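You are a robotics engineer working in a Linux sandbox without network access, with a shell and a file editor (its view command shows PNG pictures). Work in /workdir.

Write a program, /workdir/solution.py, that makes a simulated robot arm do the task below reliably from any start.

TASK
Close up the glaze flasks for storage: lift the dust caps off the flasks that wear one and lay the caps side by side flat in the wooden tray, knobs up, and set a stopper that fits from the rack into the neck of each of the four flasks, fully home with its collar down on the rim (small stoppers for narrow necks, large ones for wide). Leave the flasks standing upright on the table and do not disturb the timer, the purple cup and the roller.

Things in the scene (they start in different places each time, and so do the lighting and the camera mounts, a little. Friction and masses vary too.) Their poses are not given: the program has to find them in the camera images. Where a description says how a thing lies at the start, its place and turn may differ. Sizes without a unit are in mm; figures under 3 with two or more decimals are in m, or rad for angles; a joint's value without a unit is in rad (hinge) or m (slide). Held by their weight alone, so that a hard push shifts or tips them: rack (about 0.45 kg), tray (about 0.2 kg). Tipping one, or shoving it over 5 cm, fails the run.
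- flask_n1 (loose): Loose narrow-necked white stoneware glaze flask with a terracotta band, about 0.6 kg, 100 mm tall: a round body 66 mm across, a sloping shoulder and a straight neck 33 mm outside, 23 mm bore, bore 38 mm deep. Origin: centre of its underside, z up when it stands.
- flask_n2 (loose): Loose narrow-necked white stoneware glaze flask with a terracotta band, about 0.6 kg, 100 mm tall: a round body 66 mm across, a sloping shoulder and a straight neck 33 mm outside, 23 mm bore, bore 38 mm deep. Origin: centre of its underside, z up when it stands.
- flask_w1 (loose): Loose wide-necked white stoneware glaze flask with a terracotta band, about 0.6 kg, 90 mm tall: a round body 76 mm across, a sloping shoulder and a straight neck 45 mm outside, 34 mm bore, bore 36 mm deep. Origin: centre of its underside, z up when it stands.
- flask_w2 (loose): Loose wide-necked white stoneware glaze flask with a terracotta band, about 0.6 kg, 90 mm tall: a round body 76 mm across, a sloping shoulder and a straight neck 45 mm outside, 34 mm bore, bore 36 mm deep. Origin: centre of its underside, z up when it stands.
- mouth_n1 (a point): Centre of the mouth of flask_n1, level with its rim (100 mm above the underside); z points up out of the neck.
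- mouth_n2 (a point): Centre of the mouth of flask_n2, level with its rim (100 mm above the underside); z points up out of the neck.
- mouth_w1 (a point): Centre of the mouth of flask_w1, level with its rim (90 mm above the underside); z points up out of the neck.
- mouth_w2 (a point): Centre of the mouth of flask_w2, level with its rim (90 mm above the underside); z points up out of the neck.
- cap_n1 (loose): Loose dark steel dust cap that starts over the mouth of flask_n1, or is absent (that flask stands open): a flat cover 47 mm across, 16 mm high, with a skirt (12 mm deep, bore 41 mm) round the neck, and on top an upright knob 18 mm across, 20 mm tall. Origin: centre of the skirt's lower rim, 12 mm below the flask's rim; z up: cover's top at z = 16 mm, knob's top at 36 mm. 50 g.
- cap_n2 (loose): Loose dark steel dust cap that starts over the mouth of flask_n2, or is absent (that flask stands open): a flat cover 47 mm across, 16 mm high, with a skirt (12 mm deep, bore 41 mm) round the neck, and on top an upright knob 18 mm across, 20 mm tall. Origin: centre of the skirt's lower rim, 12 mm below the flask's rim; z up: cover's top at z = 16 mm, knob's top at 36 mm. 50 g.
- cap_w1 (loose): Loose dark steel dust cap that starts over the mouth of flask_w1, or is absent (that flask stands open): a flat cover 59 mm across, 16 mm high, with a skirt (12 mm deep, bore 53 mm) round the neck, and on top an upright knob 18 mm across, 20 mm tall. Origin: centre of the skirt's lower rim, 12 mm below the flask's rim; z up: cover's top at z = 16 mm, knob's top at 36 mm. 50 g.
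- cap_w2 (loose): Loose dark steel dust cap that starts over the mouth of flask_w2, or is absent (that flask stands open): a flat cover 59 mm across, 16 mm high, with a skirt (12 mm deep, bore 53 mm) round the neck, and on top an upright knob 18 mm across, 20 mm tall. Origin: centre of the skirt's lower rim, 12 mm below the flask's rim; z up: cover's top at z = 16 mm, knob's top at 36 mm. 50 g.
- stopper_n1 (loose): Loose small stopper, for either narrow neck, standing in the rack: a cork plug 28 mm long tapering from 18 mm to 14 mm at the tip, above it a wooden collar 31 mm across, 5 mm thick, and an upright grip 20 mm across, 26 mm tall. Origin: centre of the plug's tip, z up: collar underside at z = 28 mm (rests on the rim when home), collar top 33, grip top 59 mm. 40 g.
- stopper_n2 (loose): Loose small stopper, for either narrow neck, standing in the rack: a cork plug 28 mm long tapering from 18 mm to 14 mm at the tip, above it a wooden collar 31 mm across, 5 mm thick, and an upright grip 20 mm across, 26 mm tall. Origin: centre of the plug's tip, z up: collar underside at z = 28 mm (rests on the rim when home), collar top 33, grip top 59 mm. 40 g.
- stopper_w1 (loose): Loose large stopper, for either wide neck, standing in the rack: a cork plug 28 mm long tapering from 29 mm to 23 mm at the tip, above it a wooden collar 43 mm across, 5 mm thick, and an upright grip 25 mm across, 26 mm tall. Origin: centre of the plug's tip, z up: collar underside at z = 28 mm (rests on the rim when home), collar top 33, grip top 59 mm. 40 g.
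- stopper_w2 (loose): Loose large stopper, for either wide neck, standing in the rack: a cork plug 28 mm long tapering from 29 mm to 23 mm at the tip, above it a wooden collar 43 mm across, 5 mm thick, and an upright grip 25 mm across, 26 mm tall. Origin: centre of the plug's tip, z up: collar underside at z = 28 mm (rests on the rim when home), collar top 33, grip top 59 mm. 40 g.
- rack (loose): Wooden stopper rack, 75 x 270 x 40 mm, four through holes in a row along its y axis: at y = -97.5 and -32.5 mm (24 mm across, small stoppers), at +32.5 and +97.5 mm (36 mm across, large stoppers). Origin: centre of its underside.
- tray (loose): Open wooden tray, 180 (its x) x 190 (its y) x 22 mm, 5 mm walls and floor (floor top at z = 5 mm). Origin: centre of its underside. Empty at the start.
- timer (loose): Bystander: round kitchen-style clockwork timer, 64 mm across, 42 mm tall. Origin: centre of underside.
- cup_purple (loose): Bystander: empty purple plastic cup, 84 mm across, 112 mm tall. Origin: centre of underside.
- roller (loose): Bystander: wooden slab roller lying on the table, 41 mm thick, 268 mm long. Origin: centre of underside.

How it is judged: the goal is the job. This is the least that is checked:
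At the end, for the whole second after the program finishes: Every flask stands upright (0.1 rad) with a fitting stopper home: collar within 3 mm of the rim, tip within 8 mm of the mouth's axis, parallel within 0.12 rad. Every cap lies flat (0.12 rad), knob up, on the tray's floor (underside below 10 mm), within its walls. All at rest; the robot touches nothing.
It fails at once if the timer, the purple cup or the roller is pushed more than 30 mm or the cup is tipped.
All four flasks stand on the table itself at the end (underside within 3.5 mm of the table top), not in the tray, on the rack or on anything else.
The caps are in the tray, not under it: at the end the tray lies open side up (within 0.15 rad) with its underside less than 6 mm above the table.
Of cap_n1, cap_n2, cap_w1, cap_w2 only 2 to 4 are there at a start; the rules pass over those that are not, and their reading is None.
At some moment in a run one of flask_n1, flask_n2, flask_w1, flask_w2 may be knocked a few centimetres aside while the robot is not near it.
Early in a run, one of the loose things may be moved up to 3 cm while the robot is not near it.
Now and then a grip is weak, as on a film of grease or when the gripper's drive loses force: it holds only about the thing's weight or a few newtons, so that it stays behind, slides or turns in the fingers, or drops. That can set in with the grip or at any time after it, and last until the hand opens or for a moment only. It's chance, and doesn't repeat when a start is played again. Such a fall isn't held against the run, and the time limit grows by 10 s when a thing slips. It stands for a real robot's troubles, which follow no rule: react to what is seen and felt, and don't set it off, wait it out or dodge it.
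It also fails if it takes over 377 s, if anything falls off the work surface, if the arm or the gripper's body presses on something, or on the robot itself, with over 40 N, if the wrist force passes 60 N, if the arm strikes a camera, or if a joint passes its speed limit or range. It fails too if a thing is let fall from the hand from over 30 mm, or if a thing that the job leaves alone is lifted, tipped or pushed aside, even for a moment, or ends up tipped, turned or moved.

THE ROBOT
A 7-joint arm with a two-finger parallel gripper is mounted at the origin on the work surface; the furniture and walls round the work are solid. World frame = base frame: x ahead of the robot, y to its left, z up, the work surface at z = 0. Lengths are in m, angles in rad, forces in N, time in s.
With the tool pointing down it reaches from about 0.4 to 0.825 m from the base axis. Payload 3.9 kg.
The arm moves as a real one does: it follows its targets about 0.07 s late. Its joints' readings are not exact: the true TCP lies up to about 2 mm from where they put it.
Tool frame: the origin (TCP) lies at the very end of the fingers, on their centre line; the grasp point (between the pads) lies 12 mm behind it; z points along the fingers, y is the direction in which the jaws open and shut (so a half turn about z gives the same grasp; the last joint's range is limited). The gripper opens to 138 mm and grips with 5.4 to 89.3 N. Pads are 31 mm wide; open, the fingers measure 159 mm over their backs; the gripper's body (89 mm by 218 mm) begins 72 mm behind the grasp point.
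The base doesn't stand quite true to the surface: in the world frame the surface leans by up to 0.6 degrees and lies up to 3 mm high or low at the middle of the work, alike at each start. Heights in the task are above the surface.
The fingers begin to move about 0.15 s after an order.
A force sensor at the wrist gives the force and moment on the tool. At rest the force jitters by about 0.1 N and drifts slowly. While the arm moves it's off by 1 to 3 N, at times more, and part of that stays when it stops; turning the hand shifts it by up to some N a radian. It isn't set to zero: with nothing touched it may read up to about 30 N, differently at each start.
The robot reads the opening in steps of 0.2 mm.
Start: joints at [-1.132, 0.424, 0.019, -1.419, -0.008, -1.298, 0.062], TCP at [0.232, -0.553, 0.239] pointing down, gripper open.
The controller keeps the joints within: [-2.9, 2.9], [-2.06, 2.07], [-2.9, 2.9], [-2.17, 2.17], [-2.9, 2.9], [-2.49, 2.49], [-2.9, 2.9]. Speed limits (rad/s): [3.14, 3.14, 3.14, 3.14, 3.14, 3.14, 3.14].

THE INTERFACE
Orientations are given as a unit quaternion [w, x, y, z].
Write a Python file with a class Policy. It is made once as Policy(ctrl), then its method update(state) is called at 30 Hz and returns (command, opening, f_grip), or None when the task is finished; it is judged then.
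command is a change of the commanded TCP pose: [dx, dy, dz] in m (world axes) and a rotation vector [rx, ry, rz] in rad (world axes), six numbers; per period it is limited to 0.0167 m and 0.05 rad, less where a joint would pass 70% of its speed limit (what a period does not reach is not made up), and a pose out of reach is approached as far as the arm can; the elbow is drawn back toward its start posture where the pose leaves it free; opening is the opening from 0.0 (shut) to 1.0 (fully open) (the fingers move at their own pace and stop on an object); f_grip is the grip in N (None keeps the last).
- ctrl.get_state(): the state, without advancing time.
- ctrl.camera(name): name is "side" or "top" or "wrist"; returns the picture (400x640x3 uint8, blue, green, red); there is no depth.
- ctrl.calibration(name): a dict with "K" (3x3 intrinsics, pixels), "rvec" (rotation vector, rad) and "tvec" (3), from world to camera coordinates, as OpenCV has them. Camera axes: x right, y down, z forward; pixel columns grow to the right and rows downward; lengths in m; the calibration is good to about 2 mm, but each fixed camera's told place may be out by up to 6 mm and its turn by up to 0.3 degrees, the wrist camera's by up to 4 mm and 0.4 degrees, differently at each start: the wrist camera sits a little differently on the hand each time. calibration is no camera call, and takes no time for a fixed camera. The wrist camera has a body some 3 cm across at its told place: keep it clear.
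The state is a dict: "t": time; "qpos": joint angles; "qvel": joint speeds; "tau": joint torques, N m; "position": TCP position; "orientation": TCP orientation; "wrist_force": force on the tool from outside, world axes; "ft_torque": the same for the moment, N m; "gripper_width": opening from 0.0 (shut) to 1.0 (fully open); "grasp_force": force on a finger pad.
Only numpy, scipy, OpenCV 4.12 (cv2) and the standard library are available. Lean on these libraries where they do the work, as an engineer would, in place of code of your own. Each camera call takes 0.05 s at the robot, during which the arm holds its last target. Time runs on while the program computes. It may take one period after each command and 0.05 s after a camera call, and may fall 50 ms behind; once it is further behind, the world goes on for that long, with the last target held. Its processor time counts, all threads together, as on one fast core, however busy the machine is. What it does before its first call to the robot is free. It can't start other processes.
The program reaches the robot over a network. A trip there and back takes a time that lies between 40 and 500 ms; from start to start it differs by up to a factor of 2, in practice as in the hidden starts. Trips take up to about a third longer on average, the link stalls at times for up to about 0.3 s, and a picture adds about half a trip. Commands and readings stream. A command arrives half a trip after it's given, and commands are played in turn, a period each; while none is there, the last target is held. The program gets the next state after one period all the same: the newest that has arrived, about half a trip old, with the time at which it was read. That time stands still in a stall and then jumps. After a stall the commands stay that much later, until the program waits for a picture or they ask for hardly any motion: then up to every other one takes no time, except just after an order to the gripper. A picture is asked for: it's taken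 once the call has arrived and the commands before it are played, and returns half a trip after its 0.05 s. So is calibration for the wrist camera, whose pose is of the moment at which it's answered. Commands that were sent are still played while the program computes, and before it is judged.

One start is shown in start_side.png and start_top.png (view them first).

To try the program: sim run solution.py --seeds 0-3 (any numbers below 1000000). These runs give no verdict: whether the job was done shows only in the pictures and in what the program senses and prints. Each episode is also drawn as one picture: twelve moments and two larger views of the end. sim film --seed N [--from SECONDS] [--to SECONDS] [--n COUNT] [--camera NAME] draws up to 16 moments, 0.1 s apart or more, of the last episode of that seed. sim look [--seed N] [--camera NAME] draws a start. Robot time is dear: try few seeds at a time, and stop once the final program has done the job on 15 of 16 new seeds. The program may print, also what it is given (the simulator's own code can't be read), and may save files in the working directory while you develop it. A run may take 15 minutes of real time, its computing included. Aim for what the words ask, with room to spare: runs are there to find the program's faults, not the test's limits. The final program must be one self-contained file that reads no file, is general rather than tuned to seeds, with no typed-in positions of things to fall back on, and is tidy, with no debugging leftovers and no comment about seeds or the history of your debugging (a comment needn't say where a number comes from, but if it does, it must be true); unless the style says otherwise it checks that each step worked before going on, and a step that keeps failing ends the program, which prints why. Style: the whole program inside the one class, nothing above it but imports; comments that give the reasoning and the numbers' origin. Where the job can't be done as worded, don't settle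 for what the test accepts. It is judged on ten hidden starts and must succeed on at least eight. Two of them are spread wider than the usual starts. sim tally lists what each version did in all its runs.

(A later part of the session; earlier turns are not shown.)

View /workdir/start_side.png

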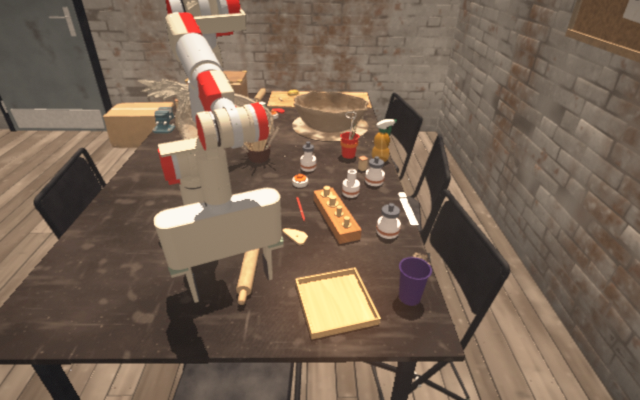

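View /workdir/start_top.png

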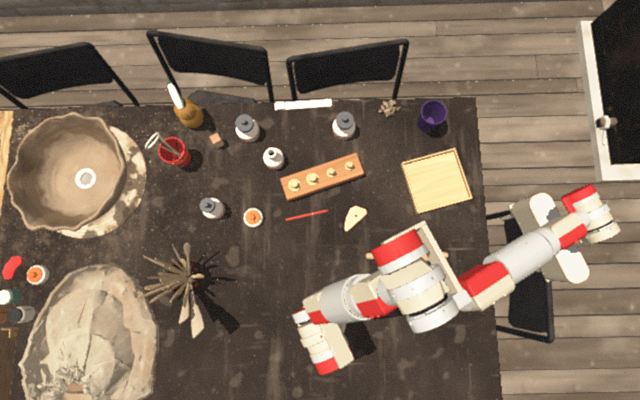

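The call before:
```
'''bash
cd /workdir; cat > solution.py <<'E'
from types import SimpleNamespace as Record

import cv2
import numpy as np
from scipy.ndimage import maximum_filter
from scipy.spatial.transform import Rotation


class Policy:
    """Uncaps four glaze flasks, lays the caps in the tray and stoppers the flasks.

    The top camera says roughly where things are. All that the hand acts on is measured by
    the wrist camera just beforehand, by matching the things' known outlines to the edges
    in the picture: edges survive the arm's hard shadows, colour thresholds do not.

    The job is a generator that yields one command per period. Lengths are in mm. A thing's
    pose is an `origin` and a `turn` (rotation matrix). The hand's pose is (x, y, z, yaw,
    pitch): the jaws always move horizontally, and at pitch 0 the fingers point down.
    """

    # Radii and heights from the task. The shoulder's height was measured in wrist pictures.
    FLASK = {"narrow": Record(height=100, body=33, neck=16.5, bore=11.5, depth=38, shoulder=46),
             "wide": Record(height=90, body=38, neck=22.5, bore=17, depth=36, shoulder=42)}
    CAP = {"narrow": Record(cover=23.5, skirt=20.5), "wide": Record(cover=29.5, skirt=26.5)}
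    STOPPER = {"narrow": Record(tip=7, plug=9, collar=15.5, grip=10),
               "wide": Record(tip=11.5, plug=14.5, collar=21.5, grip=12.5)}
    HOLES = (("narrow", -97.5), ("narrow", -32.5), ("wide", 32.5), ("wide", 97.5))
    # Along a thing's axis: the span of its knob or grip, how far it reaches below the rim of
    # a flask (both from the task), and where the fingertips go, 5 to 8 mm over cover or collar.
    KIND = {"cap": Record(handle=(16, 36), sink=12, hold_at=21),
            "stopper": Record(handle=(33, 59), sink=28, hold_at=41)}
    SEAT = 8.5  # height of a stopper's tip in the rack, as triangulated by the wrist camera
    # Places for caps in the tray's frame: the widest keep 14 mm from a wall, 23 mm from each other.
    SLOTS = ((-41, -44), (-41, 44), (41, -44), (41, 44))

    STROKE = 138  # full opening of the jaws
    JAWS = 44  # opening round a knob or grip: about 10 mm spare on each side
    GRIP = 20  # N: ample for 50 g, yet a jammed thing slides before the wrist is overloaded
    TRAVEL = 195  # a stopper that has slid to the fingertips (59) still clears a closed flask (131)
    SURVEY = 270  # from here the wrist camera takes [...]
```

        return np.array([[(-15.5, inner, -84), (15.5, outer, 0)],
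                         [(-15.5, -outer, -84), (15.5, -inner, 0)],
                         [(-44.5, -109, -300), (44.5, 109, -84)]])

    @staticmethod
    def box_points(box, count=2):
        return np.stack(np.meshgrid(*np.linspace(*box, count).T), axis=-1).reshape(-1, 3)

    def cost(self, pose, width, clouds):
        """How unwelcome a pose of the hand is; anything from 1000 up means contact or no reach."""
        turn = self.turn_of(pose)
        boxes = np.vstack([self.hand_boxes(width), [(self.mount.eye - 20, self.mount.eye + 20)]])
        points = ((np.vstack(clouds) - pose[:3]) @ turn)[:, None]
        outside = np.maximum(boxes[:, 0] - points, points - boxes[:, 1])
        gaps = np.linalg.norm(np.maximum(outside, 0), axis=2) + np.minimum(outside.max(axis=2), 0)
        gaps = np.minimum.reduceat(gaps.min(axis=1), np.cumsum([0] + [len(c) for c in clouds[:-1]]))
        # Other things on the table are of unknown height: the lower the hand, the more they count.
        underside = pose[:3] + np.vstack([self.box_points([(-45, -109, -84), (45, 109, -84)], 4),
                                          self.box_points([(-16, -width / 2 - 11, 0), (16, width / 2 + 11, 0)], 3)]) @ turn.T
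        low = underside[underside[:, 2] < 50]
        return (np.sum(np.maximum(20 - gaps, 0) ** 2 + 1000 * (gaps < 2))
                + 200 * self.cluttered(underside) + 600 * self.cluttered(low)
                + 3000 * (not (self.within_reach(pose) and self.within_reach(self.at_height(pose, self.TRAVEL))))
                + 15 * abs(pose[3] - self.pose[3]))

    def within_reach(self, pose):
        """Elbow within its range and wrist well bent, away from its singularity.

        The shoulder's height (234), the upper arm (502), the forearm (406) and wrist to TCP
        (343) were fitted to the robot's joint and TCP readings.
        """
        pointing = self.turn_of(pose)[:, 2]
        arm = pose[:3] - 343 * pointing - 234 * self.UP
        span, outward = np.linalg.norm(arm), arm * (1, 1, 0) / np.hypot(*arm[:2])
        if not 425 < span < 895:
            return False
        slope = np.arcsin(arm[2] / span) - np.arccos((406 ** 2 + span ** 2 - 502 ** 2) / (2 * 406 * span))
        below_forearm = np.sin(slope) * outward - np.cos(slope) * self.UP
        return pointing @ below_forearm > 0.3

    def yaws(self, point):
        """Yaws of the hand that keep the last joint (about azimuth - yaw) 0.6 rad inside its range."""
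        azimuth = np.arctan2(point[1], point[0])
        return [yaw for yaw in self.pose[3] + np.radians(np.arange(-270, 271, 15)) if abs(yaw - azimuth) < 2.3]

    def vantage(self, point, yaw, back, z=TRAVEL):
        """A pose within reach from which the camera sees a point `back` mm ahead of the fingers."""
        xy = point[:2] - back * np.array([np.cos(yaw), np.sin(yaw)])
        radius = np.linalg.norm(xy)
        return np.r_[xy * np.clip(radius, 370, 815 if z <= self.TRAVEL else 760) / radius, z, yaw, 0]

    def overview(self, point, back=60):
        """A high vantage with the picture's long side along the world's x axis."""
        yaw = max(-np.pi / 2, np.arctan2(point[1], point[0]) - 2.3)
        return self.vantage(point, yaw, back, self.SURVEY)

    @staticmethod
    def by_rim(thing):
        """A cap that is tipped over 35 degrees shields its knob and is taken across its skirt."""
        return thing.kind == "cap" and thing.turn[2, 2] < 0.82

    def jaws_for(self, thing):
        return 2 * self.CAP[thing.size].cover + 18 if self.by_rim(thing) else self.JAWS

    def plan_grasp(self, thing):
        """The best pose in which to take a thing; the jaws close square to its axis.

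        A fallen thing is taken with the hand tilted toward its handle, so that the turn that
        sets it upright is shared between taking it and putting it down.
        """
        axis, clouds = thing.turn[:, 2], self.obstacles(but=thing)
        tilt, heading = np.arccos(np.clip(axis[2], -1, 1)), np.arctan2(axis[1], axis[0])
        upright = axis[2] > 0.98
        if abs(axis[2]) > 0.98:
            headings = [(yaw, 0 if upright else np.pi) for yaw in self.yaws(thing.origin)]
        else:
            azimuth = np.arctan2(thing.origin[1], thing.origin[0])
            headings = [(heading + k * np.pi, tilt * (-1) ** k) for k in (-2, -1, 0, 1, 2)
                        if abs(heading + k * np.pi - azimuth) < 2.0]
        options = []
        for pitch in np.radians((0, -25, 25) if upright else range(-50, 51, 10)):
            if upright and options and min(cost for cost, _ in options) < 1000:
                break
            for yaw, slant in headings:
                lean = abs((slant - pitch + np.pi) % (2 * np.pi) - np.pi)
                pose = np.r_[thing.origin + self.KIND[thing.kind].hold_at * self.UP, yaw, pitch]
                cost = 0 if upright and pitch == 0 else self.place_pads(thing, pose) + 60 * pitch ** 2
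                cost += 300 * lean if self.by_rim(thing) else 100 * lean ** 2 + 600 * (lean > self.MAX_LEAN - 0.05)
                options.append((cost + self.cost(pose, self.jaws_for(thing), clouds), pose))
        return min(options, key=lambda option: option[0])[1]

    def place_pads(self, thing, pose):
        """Shifts a tilted grasp, in place, to where the pads cover most; returns its cost."""
        axis, turn, by_rim = thing.turn[:, 2], self.turn_of(pose), self.by_rim(thing)
        low, high = (0, 16) if by_rim else self.KIND[thing.kind].handle
        handle = thing.origin + np.linspace(low, high, 14)[:, None] * axis
        shifts = np.array([(x, 0, z) for x in range(-14, 15) for z in range(-10, 12)])
        tcps = handle.mean(axis=0) + shifts @ turn.T
        on_pad = (handle - tcps[:, None]) @ turn
        covered = np.mean((np.abs(on_pad[..., 0]) < 13) & (on_pad[..., 2] < -1.5), axis=1)
        edges = [(x, 0, z) for x in (-15.5, 15.5) for z in range(-24, 1, 4)] + [(0, 0, 0)]
        fingers = tcps[:, None] + np.array(edges) @ turn.T
        floor = (thing.origin + self.shapes[thing.kind, thing.size].points @ thing.turn.T)[:, 2].min()
        free = fingers[..., 2].min(axis=1) > floor + 3
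        if not by_rim:  # keep 3 mm off the collar or cover
            along = (fingers - thing.origin) @ axis
            aside = np.linalg.norm(fingers - thing.origin - along[..., None] * axis, axis=2)
            radius = self.CAP[thing.size].cover if thing.kind == "cap" else self.STOPPER[thing.size].collar
            free &= np.all((along > low + 3) | (aside > radius), axis=1)
        merit = free * covered - 0.005 * np.linalg.norm(shifts - (0, 0, 8), axis=1)
        best = np.argmax(merit)
        pose[:3] = tcps[best]
        return 200 * (1 - merit[best]) + 2000 * (merit[best] < 0.3)

    def plan_slot(self):
        """The free place in the tray, and the yaw, that leave the hand most room."""
        clouds = self.obstacles()
        targets = [self.on_table(self.tray.origin + self.tray.turn[:, :2] @ slot, 5) for slot in self.SLOTS]
        options = [(target, yaw) for target in targets for yaw in self.yaws(target)
                   if all(np.linalg.norm(target - cap.origin) > 50 for cap in self.laid)]
        return min(options, key=lambda option: self.cost(self.pose_to_put(*option), self.JAWS, clouds))

    def lean(self):
        """Angle of the held thing's axis from the fingers' line, about the jaws' axis."""
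        return np.arctan2(self.held.turn[0, 2], -self.held.turn[2, 2])

    def pose_to_put(self, origin, yaw):
        """The hand's pose that has the held thing upright at origin."""
        pose = np.r_[origin, yaw, -self.lean()]
        pose[:3] -= self.turn_of(pose) @ self.held.origin
        return pose

    # ------------------------------------------------------------------- moving

    @staticmethod
    def turn_of(pose):
        return Rotation.from_euler("xyz", (np.pi, pose[4], pose[3])).as_matrix()

    @staticmethod
    def at_height(pose, z):
        return np.r_[pose[:2], z, pose[3:]]

    def raised(self, pose, by):
        return self.at_height(pose, pose[2] + by)

    def offset_to(self, pose, position, turn):
        return np.r_[pose[:3] - position, Rotation.from_matrix(self.turn_of(pose) @ turn.T).as_rotvec()]

    def step_to(self, pose):
        step = self.offset_to(pose, self.pose[:3], self.turn_of(self.pose))
        self.pose = pose
        return step

    def move(self, pose):
        """A minimum-jerk move: up to 350 mm/s and 1.3 rad/s (the limits: 500 and 1.5), 700 mm/s2."""
        start, change = self.pose, pose - self.pose
        length, angle = np.linalg.norm(change[:3]), np.linalg.norm(change[3:])
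        # Tilting swings the wrist round the fingertips, and is given twice the time.
        angle += abs(change[4])
        # Such a move peaks at 1.875 times its mean speed and at 5.8 length / time^2.
        seconds = max(1.875 * length / 350, 1.875 * angle / 1.3, np.sqrt(5.8 * length / 700),
                      np.sqrt(5.8 * angle / 4))
        for u in np.linspace(0, 1, int(30 * seconds) + 2)[1:]:
            yield self.step_to(start + change * u ** 3 * (10 - 15 * u + 6 * u * u))

    def rise(self):
        if self.pose[2] < self.TRAVEL:
            yield from self.move(self.at_height(self.pose, self.TRAVEL))

    def travel(self, pose):
        yield from self.rise()
        yield from self.move(pose)

    def approach(self, pose):
        """Comes down to a pose from straight above, or nearly so."""
        if np.linalg.norm(pose[:2] - self.pose[:2]) > 20 or np.abs(pose[3:] - self.pose[3:]).max() > 0.1:
            yield from self.travel(self.at_height(pose, self.TRAVEL))
            if pose[4] != 0:
                yield from self.settle(4, 0.2)
        yield from self.move(pose)

    def settle(self, tolerance, still_for):
        """Waits until the hand is still and within tolerance of its pose, and makes up any shortfall.

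        After a move the elbow drifts back and the first joint hunts by some mm for over a second.
        """
        for _ in range(4):
            began, trail = self.time, []
            while True:
                yield np.zeros(6)
                trail.append(np.r_[self.time, self.tcp])
                recent = np.array([entry for entry in trail if entry[0] >= self.time - still_for])
                still = (len(recent) > 3 and self.time - began >= still_for
                         and np.ptp(recent[:, 1:], axis=0).max() < min(tolerance / 2, 0.8))
                error = self.offset_to(self.pose, self.tcp, self.turn)
                miss = max(np.linalg.norm(error[:3]), 150 * np.linalg.norm(error[3:]))
                if still and miss < tolerance:
                    return
                if self.time - began > (2 if still else 4):
                    break
            count = 6 + int(miss / 2)
            for _ in range(count):
                yield error / count
        if miss > 3 * tolerance:
            raise RuntimeError(f"the arm does not reach {self.pose[:3].round()}")

    def press(self, pose, speed, limit):
        """Moves down to pose at speed (mm/s); stops and returns True on meeting limit (N)."""
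        rest = self.force[2]  # the sensor has no zero of its own
        path = list(np.linspace(self.pose, pose, int(30 * abs(pose[2] - self.pose[2]) / speed) + 2)[1:])
        for goal in path + [pose] * 45:
            yield self.step_to(goal)
            if self.force[2] - rest > limit:
                yield from self.move(self.at_height(self.pose, self.tcp[2] + 0.5))
                return True
            if goal is pose and self.tcp[2] < pose[2] + 0.5:
                break
        return False

    def set_jaws(self, opening):
        """Orders the jaws and waits until they have moved and stopped."""
        self.opening = opening
        began, start, trail = self.time, self.width, []
        while self.time - began < 2.5:
            yield np.zeros(6)
            trail.append((self.time, self.width))
            recent = [width for time, width in trail if time >= self.time - 0.15]
            if len(recent) > 2 and np.ptp(recent) < 0.5 and abs(self.width - start) > 2:
                return

    def release(self, opening):
        self.held = None
        yield from self.set_jaws(opening)
        yield from self.rise()

    def look(self, pose=None):
        """A wrist picture, taken again if the hand crept between the readings round it."""
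        if pose is not None:
            yield from self.travel(pose)
        yield from self.settle(4, 0.2)
        for _ in range(3):
            before = self.tcp
            picture = self.ctrl.camera("wrist")
            self.read(self.ctrl.get_state())
            if np.linalg.norm(self.tcp - before) < 0.8:
                break
        return self.make_view(picture, self.tcp, self.turn, self.width)

    # ----------------------------------------------------------- finding things

    def read_top_picture(self):
        """Sets rough places for tray, rack and cup; returns likely places of flasks, best first."""
        cell = 4
        grid = np.dstack(np.meshgrid(np.arange(0, 950, cell), np.arange(-800, 800, cell)))
        in_reach = (np.abs(np.linalg.norm(grid, axis=2) - 600) < 270) & (grid[..., 0] > 150)
        x, y = np.meshgrid(*2 * [np.arange(-40, 41) * cell])

        def plan(height):
            flat = self.sample(self.first_picture, self.project(self.top, self.on_table(grid, height)))
            return cv2.split(np.log(np.float32(flat) + 10))

        def stand_out(feature, distance):
            inside, outside = distance <= 0, (distance > 3) & (distance <= 14)
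            kernel = inside / inside.sum() - outside / outside.sum()
            return np.where(in_reach, cv2.filter2D(feature, -1, np.float32(kernel)), -1)

        def oblong(feature, half_x, half_y):
            found = []
            for angle in np.radians(np.arange(-90, 90, 5)):
                u, v = x * np.cos(angle) + y * np.sin(angle), y * np.cos(angle) - x * np.sin(angle)
                scores = stand_out(feature, np.maximum(abs(u) - half_x, abs(v) - half_y))
                found.append(Record(score=scores.max(), turn=self.about("z", angle),
                                    origin=self.on_table(grid.reshape(-1, 2)[scores.argmax()])))
            return max(found, key=lambda pose: pose.score)

        # Against the dark table the tray is bright, the rack orange, the cup purple, a flask white.
        self.tray = oblong(plan(20)[1], 90, 95)
        blue, green, red = plan(40)
        self.rack = oblong(np.minimum(red - green, green - blue), 37.5, 135)
        blue, green, red = plan(80)
        scores = stand_out(np.minimum(red, blue) - green, np.hypot(x, y) - 40)
        self.cup = self.on_table(grid.reshape(-1, 2)[scores.argmax()])
        scores = stand_out(plan(55)[0], np.hypot(x, y) - 35)
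        peaks = (scores == maximum_filter(scores, 13)) & (scores > 0.25)
        spots = self.on_table(grid[peaks][np.argsort(-scores[peaks])])
        return spots[self.support(spots, "cap") == 0][:14]

    def map_clutter(self):
        """Marks what is neither bare table nor a known thing in the first top picture."""
        log = np.log(np.float32(cv2.medianBlur(self.first_picture, 3)) + 10)
        table = self.project(self.top, self.around(self.rack.origin, 200, pitch=10))
        bare = np.median(self.sample(log, table[None])[0], axis=0)
        self.clutter = np.float32(np.abs(log - bare).max(axis=2) > 0.4)
        for points in self.obstacles():
            self.blot(self.clutter, self.top, points, 3)

    def cluttered(self, points):
        return self.sample(self.clutter, self.project(self.top, points)[None]).mean() if len(points) else 0

    def changed_spots(self, kind, picture):
        """Places where something of a cap's or stopper's colour has turned up since the start."""
        now, first = (np.log(cv2.GaussianBlur(np.float32(image), None, 1) + 10)
                      for image in (picture, self.first_picture))
        change = now - first - np.median(now - first, axis=(0, 1))
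        warmer = change[..., 2] - change[..., 0]
        # Steel is colder in hue than all it may lie on; wood is brighter, or shades the tray.
        news = np.float32(-3 * warmer if kind == "cap" else np.maximum(change[..., 1], -0.4 * change[..., 1]))
        for points in self.obstacles()[:len(self.flasks) + len(self.laid) + len(self.stoppers)]:
            self.blot(news, self.top, points, 1)
        grid = np.dstack(np.meshgrid(np.arange(100, 900, 4), np.arange(-700, 700, 4)))
        news = cv2.GaussianBlur(self.sample(news, self.project(self.top, self.on_table(grid, 15))), None, 2.5)
        peaks = ((news == maximum_filter(news, 15)) & (news > 0.08)
                 & (np.abs(np.linalg.norm(grid, axis=2) - 580) < 290))
        spots = self.on_table(grid[peaks])
        nearness = 1 / (300 + np.linalg.norm(spots - self.last_held_at * (1, 1, 0), axis=1))
        return spots[np.argsort(-news[peaks] * nearness)][:4]

    def calibrate_mount(self, views):
        """Corrects the wrist camera's told place by where it sees the dark finger pads.

        Their face (28 x 49 mm) and thickness (2.9 mm) were measured in wrist pictures.
        Averaging the views washes out the edges of what lies behind them.
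        """
        y = views[0].width / 2
        pads = self.wire([path for s in (-1, 1) for path in (
            [(14, s * (y + 2.9), 0), (14, s * (y + 2.9), -49), (4, s * (y + 2.9), -49)],
            [(14, s * y, 0), (-14, s * y, 0), (-14, s * y, -15)])], 1.5)
        mean = self.make_view(np.mean([view.image for view in views], axis=0), np.zeros(3), np.eye(3), 2 * y)
        mean.mask[:] = 1
        pose = self.locate(mean, pads, self.box_points([(-6, -6, -5), (6, 6, 5)], 11),
                           leeway=(4, 4, 4, 0, 0, 0.007))
        if pose.score < self.SEEN:
            raise RuntimeError("the wrist camera does not show the finger pads")
        self.mount.axes = pose.turn.T @ self.mount.axes
        self.mount.eye = pose.turn.T @ (self.mount.eye - pose.origin)
        for view in views:
            self.place_view(view)

    def fit_plane(self, heights):
        """The table's plane through (point, error) pairs, drawn toward the task's bounds on it."""
        rows = [np.r_[1, point] / error for point, error in heights]
        rows += [np.r_[1, self.rack.origin[:2], 0] / 3, (0, 1 / 0.006, 0, 0), (0, 0, 1 / 0.006, 0)]
        rows = np.vstack(rows)
        self.plane = np.linalg.lstsq(rows[:, :3], rows[:, 3], rcond=None)[0]

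    def see_oblong(self, views, name, last, measure_height=False):
        """The tray's or rack's pose near its last one, or None."""
        shape, leeway = self.shapes[name], (20, 20, 20 * measure_height, 0, 0, 0.2)
        pose = self.fit(views, shape, last.origin, last.turn, leeway)
        if measure_height or pose.score < 0.75:
            # The tray is so nearly square that the top picture may have it a quarter turn off.
            quarters = (0, 90) if name == "tray" and measure_height else (0,)
            turns = [self.about("z", np.radians(q + a)) @ last.turn for q in quarters for a in range(-12, 13, 3)]
            origins = self.around(last.origin, 45, pitch=3)
            found = [self.locate(view, shape, origins, turns, leeway) for view in views]
            pose = max((self.fit(views, shape, p.origin, p.turn, leeway) for p in found), key=lambda p: p.score)
        return pose if pose.score > self.SEEN else None

    def see_cup(self, view):
        pose = self.locate(view, self.shapes["cup"], self.around(self.cup, 50))
        if pose.score > self.SURE:
            self.cup = pose.origin

    def see_stoppers(self, views, holes):
        """Measures the stoppers in the given holes, which also tells the rack's two ends apart."""
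        options = []
        for turn in (self.rack.turn, self.rack.turn @ self.about("z", np.pi)):
            stoppers = []
            for size, y in holes:
                hole = self.on_table(self.rack.origin + y * turn[:, 1], self.SEAT)
                origins = self.around(hole, 14, self.SEAT)
                pose = max((self.locate(view, self.shapes["head", size], origins) for view in views),
                           key=lambda pose: pose.score)
                stoppers.append(Record(kind="stopper", size=size, hole=y, turn=pose.turn, score=pose.score,
                                       origin=pose.origin if pose.score > self.SEEN else hole))
            options.append((sum(stopper.score for stopper in stoppers), turn, stoppers))
        _, self.rack.turn, self.stoppers = max(options, key=lambda option: option[0])

    def see_flask(self, view, near, radius, sizes, others):
        """The flask that best explains the picture near a place, with its size and state."""
        origins = self.around(near, radius, avoid=[other.origin for other in others])
        found = [Record(size=size, state=state, **vars(self.locate(view, self.shapes[state, size], origins)))
                 for size in sizes for state in ("open", "capped", "closed")]
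        best = max(found, key=lambda flask: flask.score)
        # From above a collar has the outline of the rim; its colour tells. Wood is about 0.3
        # warmer than the flask's shoulder, stoneware and steel at most 0.1.
        f, circle = self.FLASK[best.size], self.circle(24)
        rim, shoulder = (self.warmth(view, best.origin + r * circle + z * self.UP)
                         for r, z in ((f.bore + 2, f.height + 2), (f.body - 5, f.shoulder + 5)))
        wood = rim - shoulder > 0.17
        return max((flask for flask in found if (flask.state == "closed") == wood), key=lambda f: f.score)

    def refresh(self, flask, view):
        """Measures a flask anew, searching wider if it is not where it was; False if not seen."""
        others = [other for other in self.flasks if other is not flask]
        found = self.see_flask(view, flask.origin, 8, [flask.size], others)
        if found.score < 0.7:
            found = max(found, self.see_flask(view, flask.origin, 100, [flask.size], others),
                        key=lambda flask: flask.score)
        if found.score < 0.55:
            return False
        if np.linalg.norm(found.origin - flask.origin) > 12:
            self.say(f"a {flask.size} flask has been moved")
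        vars(flask).update(vars(found))
        return True

    def glance(self, view):
        """Keeps track of the flasks that happen to be in view, as obstacles."""
        for flask in self.flasks:
            shape = self.shapes[flask.state, flask.size]
            if (self.in_sight(view, flask.origin + 70 * self.UP, 45)
                    and self.rate(view, shape, flask.origin, flask.turn) < 0.3):
                state = flask.state
                self.refresh(flask, view)
                flask.state = state

    def see_held(self, view):
        """Updates the held thing's pose in the hand.

        Seen from one side, sliding down looks much like shifting toward the camera, so the
        simplest account is kept unless a freer one matches clearly better.
        """
        if not self.holding():
            return
        held = self.held
        view = Record(**{**vars(view), "axes": self.mount.axes, "eye": self.mount.eye})
        shape = self.shapes[held.kind, held.size]
        pose = self.fit([view], shape, held.origin, held.turn, (2, 0.3, 0.2, 0, 0, 0))
        slid = self.locate(view, shape, held.origin + np.arange(-6, 21)[:, None] * self.UP, [held.turn],
                           (0.15, 0.3, 3, 0, 0, 0))
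        shifted = abs(pose.origin[0] - held.origin[0]) > 1.5
        if slid.score > pose.score + (-0.03 if shifted else 0.08):
            pose = slid
        middle = np.mean(self.KIND[held.kind].handle)
        shifts = np.array([(x, 0, z) for x in range(-12, 13, 2) for z in range(-6, 19, 2)])
        turned = self.locate(view, shape, held.origin + middle * held.turn[:, 2] + shifts,
                             [self.about("y", a) @ held.turn for a in np.radians(range(-42, 43, 6))],
                             (3, 0.3, 3, 0, 0.1, 0), offset=lambda turn: -middle * turn[:, 2])
        if turned.score > max(pose.score + 0.12, self.SEEN):
            pose = turned
        if pose.score > 0.35:
            held.origin, held.turn = pose.origin, pose.turn

    def see_loose(self, view, thing, spot, radius):
        """The best match for a thing in any attitude, resting on whatever is there."""
        shape, middle = self.shapes[thing.kind, thing.size], self.KIND[thing.kind].handle[0]
        places = self.around(spot, radius, pitch=3)
        places[:, 2] += self.support(places, thing.kind)
        # Only places with edges round them are worth trying.
        busy = cv2.blur(np.linalg.norm(view.field, axis=2) * view.mask, (41, 41))
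        busy = self.sample(busy, self.project(view, places + 20 * self.UP)[None])[0]
        places = places[np.argsort(-busy * (1 - 0.5 * self.sample(
            self.clutter, self.project(self.top, places + 10 * self.UP)[None])[0]))[:1500]]
        turns = [self.about("zy"[::-1], (tilt, heading)) for tilt in np.radians(range(0, 181, 15))
                 for heading in np.linspace(0, 2 * np.pi, max(round(28 * np.sin(tilt)), 1), endpoint=False)]

        def resting(turn):
            return np.r_[-middle * turn[:2, 2], -(shape.points @ turn[2]).min()]

        return self.locate(view, shape, places, turns, (10, 10, 1, 0.2, 0.2, 0.2), offset=resting, keep=16)

    def has_colour(self, view, thing, pose):
        """Wood has a warmth over 0.35, steel under 0.2, the table in between."""
        along = np.linspace(8, self.KIND[thing.kind].handle[1] - 4, 12)[:, None]
        warmth = self.warmth(view, pose.origin + along * pose.turn[:, 2])
        return warmth > 0.25 if thing.kind == "stopper" else warmth < 0.35

    def without_held(self, view):
        """The view with the held thing masked out."""
        view = Record(**{**vars(view), "mask": view.mask.copy()})
        if self.holding():
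            points = self.shapes[self.held.kind, self.held.size].points
            self.blot(view.mask, self.mount, self.held.origin + points @ self.held.turn.T, 3)
        return view

    def without_known(self, view):
        """The view with all caps, stoppers and flasks masked out that are as they should be."""
        self.glance(view)
        known = self.obstacles()[len(self.flasks):len(self.flasks) + len(self.laid) + len(self.stoppers)]
        for flask, points in zip(self.flasks, self.obstacles()):
            if flask.state == "open" and self.in_sight(view, flask.origin + 95 * self.UP, 20):
                seen = self.see_flask(view, flask.origin, 4, [flask.size], [])
                if seen.state != "open" or seen.score < 0.68:
                    continue  # the missing thing may be sitting on it
            known.append(points)
        for points in known:
            self.blot(view.mask, view, points, 2)
        return view

    # ------------------------------------------------------ outlines and edges

    def make_shapes(self):
        shapes = {}
        for size, f in self.FLASK.items():
            c, s = self.CAP[size], self.STOPPER[size]
            floor, bore = f.height - f.depth, f.bore + 0.4  # a bore shows its full size: see lathe
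            flask = np.array([(0, 0), (f.body, 0), (f.body, f.shoulder), (f.neck, floor + 4),
                              (f.neck, f.height), (bore, f.height), (bore, floor), (0, floor)])
            cap = np.array([(c.skirt, 0), (c.cover, 0), (c.cover, 16), (9, 16), (9, 36), (0, 36),
                            (0, 12), (c.skirt, 12)])
            # In the pictures the collar shows no side wall, only the edge of its top.
            head = np.array([(0, 32), (s.collar, 33), (s.grip, 33), (s.grip, 59), (0, 59)])
            stopper = np.vstack([[(0, 0), (s.tip, 0), (s.plug, 28)], head[1:]])
            for name, profiles in dict(open=[flask], capped=[flask, cap + (0, f.height - 12)],
                                       closed=[flask, head + (0, f.height - 28)],
                                       cap=[cap], stopper=[stopper], head=[head]).items():
                shapes[name, size] = self.lathe(profiles)

        def rectangle(x, y, z):
            return [(x, y, z), (-x, y, z), (-x, -y, z), (x, -y, z), (x, y, z)]

        shapes["cup"] = self.lathe([np.array([(39, 111), (42, 111), (42, 112), (39, 112)])])  # its rim
        shapes["tray"] = self.wire([rectangle(90, 95, 22), rectangle(85, 90, 22)], 5)
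        shapes["rack"] = self.wire([rectangle(37.5, 135, 40)], 5)
        return shapes

    @staticmethod
    def circle(count):
        angle = np.linspace(0, 2 * np.pi, count, endpoint=False)
        return np.c_[np.cos(angle), np.sin(angle), 0 * angle]

    @staticmethod
    def wire(paths, pitch):
        """A shape of straight edges that nothing of its own hides."""
        points, tangents = [], []
        for path in paths:
            for a, b in zip(np.array(path[:-1], float), np.array(path[1:], float)):
                length = np.linalg.norm(b - a)
                points.append(np.linspace(a, b, int(length / pitch) + 3)[1:-1])
                tangents.append(np.tile((b - a) / length, (len(points[-1]), 1)))
        return Record(points=np.vstack(points), tangents=np.vstack(tangents), solid=None)

    def lathe(self, profiles):
        """A turned shape from closed (radius, height) profiles.

        `solid` is its section in cells of 0.25 mm, starting 2 mm below the origin.
        """
        points, tangents, sides = [], [], []
        solid = np.zeros((600, 200), np.uint8)
        for profile in profiles:
            profile = np.maximum(profile - (0.5, 0), 0)  # facetted outlines measure 0.5 mm less in radius
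            cv2.fillPoly(solid, [np.int32(np.round(4 * profile) + (0, 8))], 1)
            for (r, z), (r1, z1) in zip(profile, np.roll(profile, -1, axis=0)):
                if r > 0:
                    circle = self.circle(int(12 + 1.5 * r))
                    points.append(r * circle + z * self.UP)
                    tangents.append(np.cross(self.UP, circle))
                    if z1 > z + 3:
                        sides.append((r, z, (r1 - r) / (z1 - z), z1 - z))
        return Record(points=np.vstack(points), tangents=np.vstack(tangents), sides=sides,
                      solid=cv2.erode(solid, np.ones((3, 3))))

    def outline(self, shape, origin, turn, eye):
        """Points and tangents of the edges that eye sees, in world axes, relative to origin."""
        points, tangents = shape.points, shape.tangents
        if shape.solid is not None:
            eye = (eye - origin) @ turn
            for r, z, slope, length in shape.sides:  # where the line of sight grazes a side
                graze = (r + slope * (eye[2] - z)) / (np.hypot(*eye[:2]) + 1e-9)
                for sign in (-1, 1) if abs(graze) < 1 else ():
                    angle = np.arctan2(eye[1], eye[0]) + sign * np.arccos(graze)
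                    out = np.array([np.cos(angle), np.sin(angle), 0])
                    along = slope * out + self.UP
                    line = r * out + z * self.UP + np.arange(2, length, 4)[:, None] * along
                    points = np.vstack([points, line])
                    tangents = np.vstack([tangents, np.tile(along, (len(line), 1))])
            # A point is hidden if the ray from it to the eye passes through the solid.
            rays = (eye - points) / np.linalg.norm(eye - points, axis=1)[:, None]
            march = points[:, None] + rays[:, None] * np.r_[1, 2:110:2.5][:, None]
            rows = np.clip(4 * march[..., 2] + 8.5, 0, 599).astype(int)
            columns = np.clip(4 * np.hypot(march[..., 0], march[..., 1]) + 0.5, 0, 199).astype(int)
            clear = ~shape.solid[rows, columns].any(axis=1)
            points, tangents = points[clear], tangents[clear]
        return points @ turn.T, tangents @ turn.T

    def make_view(self, picture, tcp, turn, width):
        """A wrist picture with its field of edge directions.

        The field holds (cos, sin) of twice the direction, so that light and dark may swap
        sides. It saturates at a contrast of about 5 % a pixel, in shadow as in full light.
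        """
        image = cv2.GaussianBlur(np.float32(picture), None, 0.7)
        log = cv2.log(image + 25)
        gx, gy = (cv2.Sobel(log, cv2.CV_32F, *order, scale=1 / 8) for order in ((1, 0), (0, 1)))
        xx, yy, xy = (cv2.transform(product, np.ones((1, 3))) for product in (gx * gx, gy * gy, gx * gy))
        field = np.dstack([xx - yy, 2 * xy]) / (xx + yy + 0.045 ** 2)[..., None]
        return self.place_view(Record(image=image, field=field, K=self.mount.K, tcp=tcp, turn=turn, width=width))

    def place_view(self, view):
        """Gives a view the camera's pose, and a mask that leaves out the hand."""
        view.axes, view.eye = view.turn @ self.mount.axes, view.tcp + view.turn @ self.mount.eye
        view.mask = np.ones(view.image.shape[:2], np.float32)
        view.mask[325:] = 0  # the gripper's body fills the picture from about row 330 down
        for side, finger in zip((1, -1), self.hand_boxes(view.width)):
            slide = [(-20, side * view.width / 2, -90), (17, side * (view.width / 2 + 55), -78)]
            for box in (finger, slide):
                self.blot(view.mask, self.mount, self.box_points(box), 2)
        return view

    def rate(self, view, shape, origin, turn):
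        """How well a view bears out a pose: 1 if every edge is there, about 0 for clutter."""
        points, tangents = self.outline(shape, origin, turn, view.eye)
        pixels, normals = self.image_edges(view, origin + points, tangents)
        visible = self.sample(view.mask, pixels[None])[0]
        match = np.sum(self.sample(view.field, pixels[None])[0] * self.doubled(normals), axis=1)
        return visible @ match / max(visible.sum(), 0.5 * len(visible), 1)

    def locate(self, view, shape, origins, turns=(np.eye(3),), leeway=SLIDING, offset=None, keep=3):
        """Tries every origin with every turn, fits the most promising poses and returns the best."""
        field = cv2.GaussianBlur(view.field * view.mask[..., None], None, 1.0)
        tried = []
        for turn in turns:
            places = origins + offset(turn) if offset else origins
            centre = places.mean(axis=0)
            points, tangents = (part[::2] for part in self.outline(shape, centre, turn, view.eye))
            doubled = self.doubled(self.image_edges(view, centre + points, tangents)[1])
            found = self.sample(field, self.project(view, places[:, None] + points))
            scores = found.reshape(len(places), -1) @ doubled.ravel() / len(points)
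            for _ in range(2):
                best = np.argmax(scores)
                tried.append((scores[best], places[best], turn))
                scores[np.linalg.norm(places - places[best], axis=1) < 6] = -1
        tried.sort(key=lambda pose: -pose[0])
        return max((self.fit([view], shape, origin, turn, leeway) for _, origin, turn in tried[:keep]),
                   key=lambda pose: pose.score)

    def fit(self, views, shape, origin, turn, leeway):
        """Pulls a pose onto the nearest edges, by robust Gauss-Newton steps of shrinking reach (pixels)."""
        leeway, moved = np.array(leeway, float), np.zeros(6)
        for reach in (4, 3, 2, 2, 1.5, 1.5):
            rows, gaps = (np.concatenate(part) for part in zip(
                *(self.edge_gaps(view, shape, origin, turn, reach) for view in views)))
            rows, change = rows * leeway, np.zeros(6)
            for _ in range(4):
                weighted = rows.T / (1 + ((gaps - rows @ change) / (0.35 * reach)) ** 2)
                change = np.linalg.solve(weighted @ rows + np.eye(6), weighted @ gaps - moved)
            moved += change
            origin = origin + (change * leeway)[:3]
            turn = Rotation.from_rotvec((change * leeway)[3:]).as_matrix() @ turn
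        return Record(origin=origin, turn=turn,
                      score=np.mean([self.rate(view, shape, origin, turn) for view in views]))

    def edge_gaps(self, view, shape, origin, turn, reach):
        """For each point of an outline, its derivative by the pose and its distance to an edge."""
        points, tangents = self.outline(shape, origin, turn, view.eye)
        pixels, normals = self.image_edges(view, origin + points, tangents)
        offsets = np.arange(-reach - 1, reach + 1.1, 0.5)
        profiles = self.sample(view.image, pixels[:, None] + normals[:, None] * offsets[:, None])
        steps = np.linalg.norm(profiles[:, 2:] - profiles[:, :-2], axis=2)
        steps /= profiles.mean(axis=(1, 2))[:, None] + 25
        inner = steps[:, 1:-1]
        peaks = inner * (inner >= steps[:, :-2]) * (inner > steps[:, 2:]) * (inner > 0.045)
        best = np.argmax(np.sqrt(peaks) * np.exp(-0.5 * (offsets[2:-2] / reach) ** 2), axis=1)
        each = np.arange(len(best))
        a, b, c = (steps[each, best + k] for k in range(3))
        gaps = offsets[2 + best] + 0.25 * (c - a) / np.maximum(2 * b - a - c, 1e-6)  # parabola's vertex
        nudges = [axis + 0 * points for axis in np.eye(3)] + [np.cross(axis, points) for axis in np.eye(3)]
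        shifts = (self.project(view, origin + points + 1e-3 * np.array(nudges)) - pixels) / 1e-3
        good = (peaks[each, best] > 0) & (self.sample(view.mask, pixels[None])[0] > 0.99)
        return np.sum(shifts * normals, axis=2).T[good], gaps[good]

    # ------------------------------------------------------------------ helpers

    @staticmethod
    def camera_of(calibration):
        axes = cv2.Rodrigues(np.asarray(calibration["rvec"], float))[0].T
        return Record(K=np.asarray(calibration["K"]), axes=axes,
                      eye=-1000 * axes @ np.ravel(calibration["tvec"]))

    @staticmethod
    def project(camera, points):
        seen = (points - camera.eye) @ (camera.axes @ camera.K.T)
        return seen[..., :2] / np.maximum(seen[..., 2:], 1)

    def image_edges(self, camera, points, tangents):
        pixels = self.project(camera, points)
        along = self.project(camera, points + 0.1 * tangents) - pixels
        return pixels, along[:, ::-1] * (1, -1) / (np.linalg.norm(along, axis=1)[:, None] + 1e-9)

    @staticmethod
    def doubled(normals):
        x, y = normals.T
        return np.c_[x * x - y * y, 2 * x * y]

    @staticmethod
    def sample(image, pixels):
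        return cv2.remap(image, np.float32(pixels), None, cv2.INTER_LINEAR)

    def blot(self, mask, camera, points, margin):
        hull = cv2.convexHull(np.int32(np.clip(self.project(camera, points), -5000, 5000)))
        cv2.fillConvexPoly(mask, hull, 0)
        cv2.polylines(mask, [hull], True, 0, 2 * margin)

    def warmth(self, view, points):
        """Median of log(red / blue) over those of the points that are in view."""
        pixels = self.project(view, points)[None]
        log = np.log(self.sample(view.image, pixels)[0] + 10)[self.sample(view.mask, pixels)[0] > 0.99]
        return np.median(log[:, 2] - log[:, 0]) if len(log) else np.nan

    def in_sight(self, view, point, radius):
        return self.sample(view.mask, self.project(view, point + radius * self.circle(8))[None]).min() > 0.99

    def on_table(self, xy, height=0):
        xy = np.asarray(xy, float)[..., :2]
        return np.concatenate([xy, (self.plane[0] + xy @ self.plane[1:] + height)[..., None]], axis=-1)

    def around(self, centre, radius, height=0, pitch=2.5, avoid=()):
        """A disc of trial origins at a height over the table, kept 30 mm from those in avoid."""
        line = np.arange(-(radius // pitch), radius // pitch + 1) * pitch
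        grid = np.stack(np.meshgrid(line, line), axis=-1).reshape(-1, 2)
        grid = centre[:2] + grid[np.hypot(*grid.T) <= radius]
        keep = np.ones(len(grid), bool)
        for other in avoid:
            keep &= np.linalg.norm(grid - other[:2], axis=1) > 30
        return self.on_table(grid[keep] if keep.any() else grid, height)

    @staticmethod
    def about(axes, angles):
        return Rotation.from_euler(axes, angles).as_matrix()
E
sed -i 's/"zy"\[::-1\]/"yz"/' solution.py
cat >> dev/wrap.py <<'E'
    def _d(s,t): s._txt.append(f"{s.time:6.1f} [{len(s._pics)-1}]    . {t}"); (VERBOSE>1) and print(s._txt[-1])
    def see_held(s,v):
        super().see_held(v)
        if s.holding():
            vv=Record(**{**vars(v), "axes": s.mount.axes, "eye": s.mount.eye})
            s._d(f"held {s.held.origin.round(1)} lean {s.lean():.2f} {s.rate(vv,s.shapes[s.held.kind,s.held.size],s.held.origin,s.held.turn):.2f} w {s.width:.1f}")
    def see_flask(s,view,near,radius,*a):
        f=super().see_flask(view,near,radius,*a); s._d(f"flask r{radius} {f.size} {f.state} {f.origin.round(1)} d {(f.origin-near)[:2].round(1)} {f.score:.2f}"); return f
    def locate(s,view,shape,origins,*a,**k):
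        p=super().locate(view,shape,origins,*a,**k); import sys
        who=sys._getframe(1).f_code.co_name
        if who in('uncap','choose_stopper','lay_in_tray','is_home','see_loose','calibrate_mount'): s._d(f"{who} {p.origin.round(1)} d {(p.origin-origins.mean(0))[:2].round(1)} ax {p.turn[:,2].round(2)} {p.score:.2f}")
        return p
    def see_oblong(s,v,n,*a,**k):
        p=super().see_oblong(v,n,*a,**k); s._d(f"{n} {p and (p.origin.round(1),round(float(p.score),2))}"); return p
    def press(s,pose,speed,limit):
        r=yield from super().press(pose,speed,limit)
        if r or speed==8: s._d(f"press v{speed} hit {r} above goal {s.tcp[2]-pose[2]:.1f} xy {(s.tcp-pose[:3])[:2].round(1)}")
        return r
    def pick(s,t):
        g=s.plan_grasp(t); s._d(f"pick {t.kind} at {t.origin.round(1)} ax {t.turn[:,2].round(2)} grasp {g.round(2)} cost {s.cost(g,s.jaws_for(t),s.obstacles()):.0f}")
        return (yield from super().pick(t))
    def changed_spots(s,k,pic):
        r=super().changed_spots(k,pic); s._tops=getattr(s,'_tops',[])+[pic]; s._d(f"spots {r.round().tolist()}"); return r
E
sed -i "s/'clutter')}/'clutter','_tops','home')}/" dev/wrap.py
cat > /tmp/t.py <<'E'
sys=__import__('sys');sys.path.insert(0,'/workdir/dev')
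from off import *
P,V,pics,log,txt=load('data/k1.pkl')
D=np.diag([1.,-1,-1])
for i,p in enumerate(pics):
    if p['held']:
        P.held=Record(**p['held']);P.held.origin=np.array([0,0,21. if P.held.kind=='cap' else 40]);P.width=20;t=time.time();P.see_held(V[i]);print(i,P.held.origin,round(P.lean(),2),round(time.time()-t,2),end=' ')
        f=min(P.flasks,key=lambda f:np.linalg.norm(f.origin-V[i].tcp));g=P.see_flask(P.without_held(V[i]),f.origin,8,[f.size],[]);print(g.state,g.origin-f.origin,round(g.score,2))
P.held=None;P.pose=np.r_[V[3].tcp,-1.57,0];P.laid=[]
print(P.read_top_picture())
for ax in ((0,0),(1.3,0),(1.57,1.57),(1.9,-1.57),(1.9,3.)):
  for kind in ('stopper','cap'):
    T=P.about('yz',ax);o=np.array([560,-180,-(P.shapes[kind,'narrow'].points@T[2]).min()-2]);t=time.time()
    th=Record(kind=kind,size='narrow',origin=o,turn=T);g=P.plan_grasp(th);print(kind,ax,o,g,round(P.cost(g,44,P.obstacles())),round(time.time()-t,2))
t=time.time();p=P.see_loose(V[14],Record(kind='stopper',size='narrow'),V[14].tcp,100);print(p,time.time()-t)
E
python3 /tmp/t.py
```

```text
5 [ 0.01 -0.12 21.01] 0.0 0.05 open [ 0.59 -0.3   0.  ] 0.86
6 [ 0.01 -0.12 21.01] 0.0 0.05 open [-2.5  -7.5   0.02] 0.0
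7 [-0.02 -0.16 21.02] 0.0 0.05 open [-2.5  -7.5   0.02] 0.0
10 [ 0.93 -0.2  21.03] 0.0 0.06 open [ 1.24 -0.34 -0.  ] 0.78
11 [ 0.99 -0.25 21.  ] 0.0 0.06 open [-2.5  -7.5   0.02] 0.0
12 [ 1.03 -0.25 20.97] 0.0 0.06 open [-2.5  -7.5   0.02] 0.0
15 [ 0.22 -0.02 40.01] 0.0 0.04 open [-0.4   0.69  0.  ] 0.87
16 [ 0.3  -0.06 40.  ] 0.0 0.04 open [-0.01  0.84  0.  ] 0.86
17 [ 0.14 -0.   40.02] 0.0 0.04 open [0.2  0.09 0.  ] 0.86
20 [-0.32 -0.04 39.98] 0.0 0.05 closed [ 2.16  1.02 -0.  ] 0.67
21 [-0.35 -0.02 40.  ] 0.0 0.05 open [-0.53 -0.13  0.  ] 0.61
22 [-0.21 -0.08 39.99] 0.0 0.05 closed [ 0.32  0.97 -0.01] 0.64
23 [-0.29 -0.06 39.99] 0.0 0.05 open [-0.05  0.27  0.  ] 0.81
26 [-0.44 -0.04 40.01] 0.0 0.04 closed [-0.83  0.36  0.  ] 0.65
27 [-0.71 -0.06 40.02] 0.0 0.05 open [-0.  0.  0.] 0.87
28 [-0.61  0.01 40.01] 0.0 0.04 open [0.31 0.01 0.  ] 0.82
[[ 332.   -112.     -2.46]
 [ 660.    -28.     -2.91]
 [ 264.    200.     -2.99]
 [ 836.    140.     -3.38]
 [ 720.    120.     -3.24]
 [ 732.     40.     -3.1 ]
 [ 352.   -720.     -1.32]
 [ 284.   -556.     -1.58]
 [ 764.   -216.     -2.64]
 [ 764.    208.     -3.45]
 [ 408.    628.     -3.93]
 [ 368.   -560.     -1.64]
 [ 320.    704.     -4.  ]
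 [ 164.   -792.     -1.02]]
stopper (0, 0) [ 560. -180.   -2.] [ 560.   -180.     39.     -1.31    0.  ] 4 0.02
cap (0, 0) [ 560. -180.   -2.] [ 560.   -180.     19.     -1.31    0.  ] 4 0.02
stopper (1.3, 0) [ 560.   -180.      4.26] [ 594.34 -180.     16.02    0.      0.87] 77 0.02
cap (1.3, 0) [ 560.   -180.     20.16] [ 561.92 -180.     15.41    0.      0.7 ] 41 0.02
stopper (1.57, 1.57) [ 560.   -180.     12.97] [ 560.04 -128.61    9.01   -1.57   -0.17] 44 0.04
cap (1.57, 1.57) [ 560. -180.   21.] [ 560.   -176.     14.08   -1.57   -0.52] 0 0.04
stopper (1.9, -1.57) [ 560.   -180.     26.06] [ 560.04 -228.14    6.32   -1.57    0.35] 16 0.05
cap (1.9, -1.57) [ 560.   -180.     24.94] [ 560.   -182.43   16.22   -1.57    0.7 ] 52 0.04
stopper (1.9, 3.0) [ 560.   -180.     26.06] [ 510.14 -172.89    3.89   -0.14   -0.17] 107 0.03
cap (1.9, 3.0) [ 560.   -180.     24.94] [ 553.88 -179.13   14.47   -0.14   -0.17] 31 0.02
namespace(origin=array([ 452.4 , -152.39,   38.95]), turn=array([[ 0.61, -0.78,  0.15],
       [ 0.77,  0.63,  0.13],
       [-0.2 ,  0.03,  0.98]]), score=np.float64(0.5978934290176662)) 0.867455244064331
```

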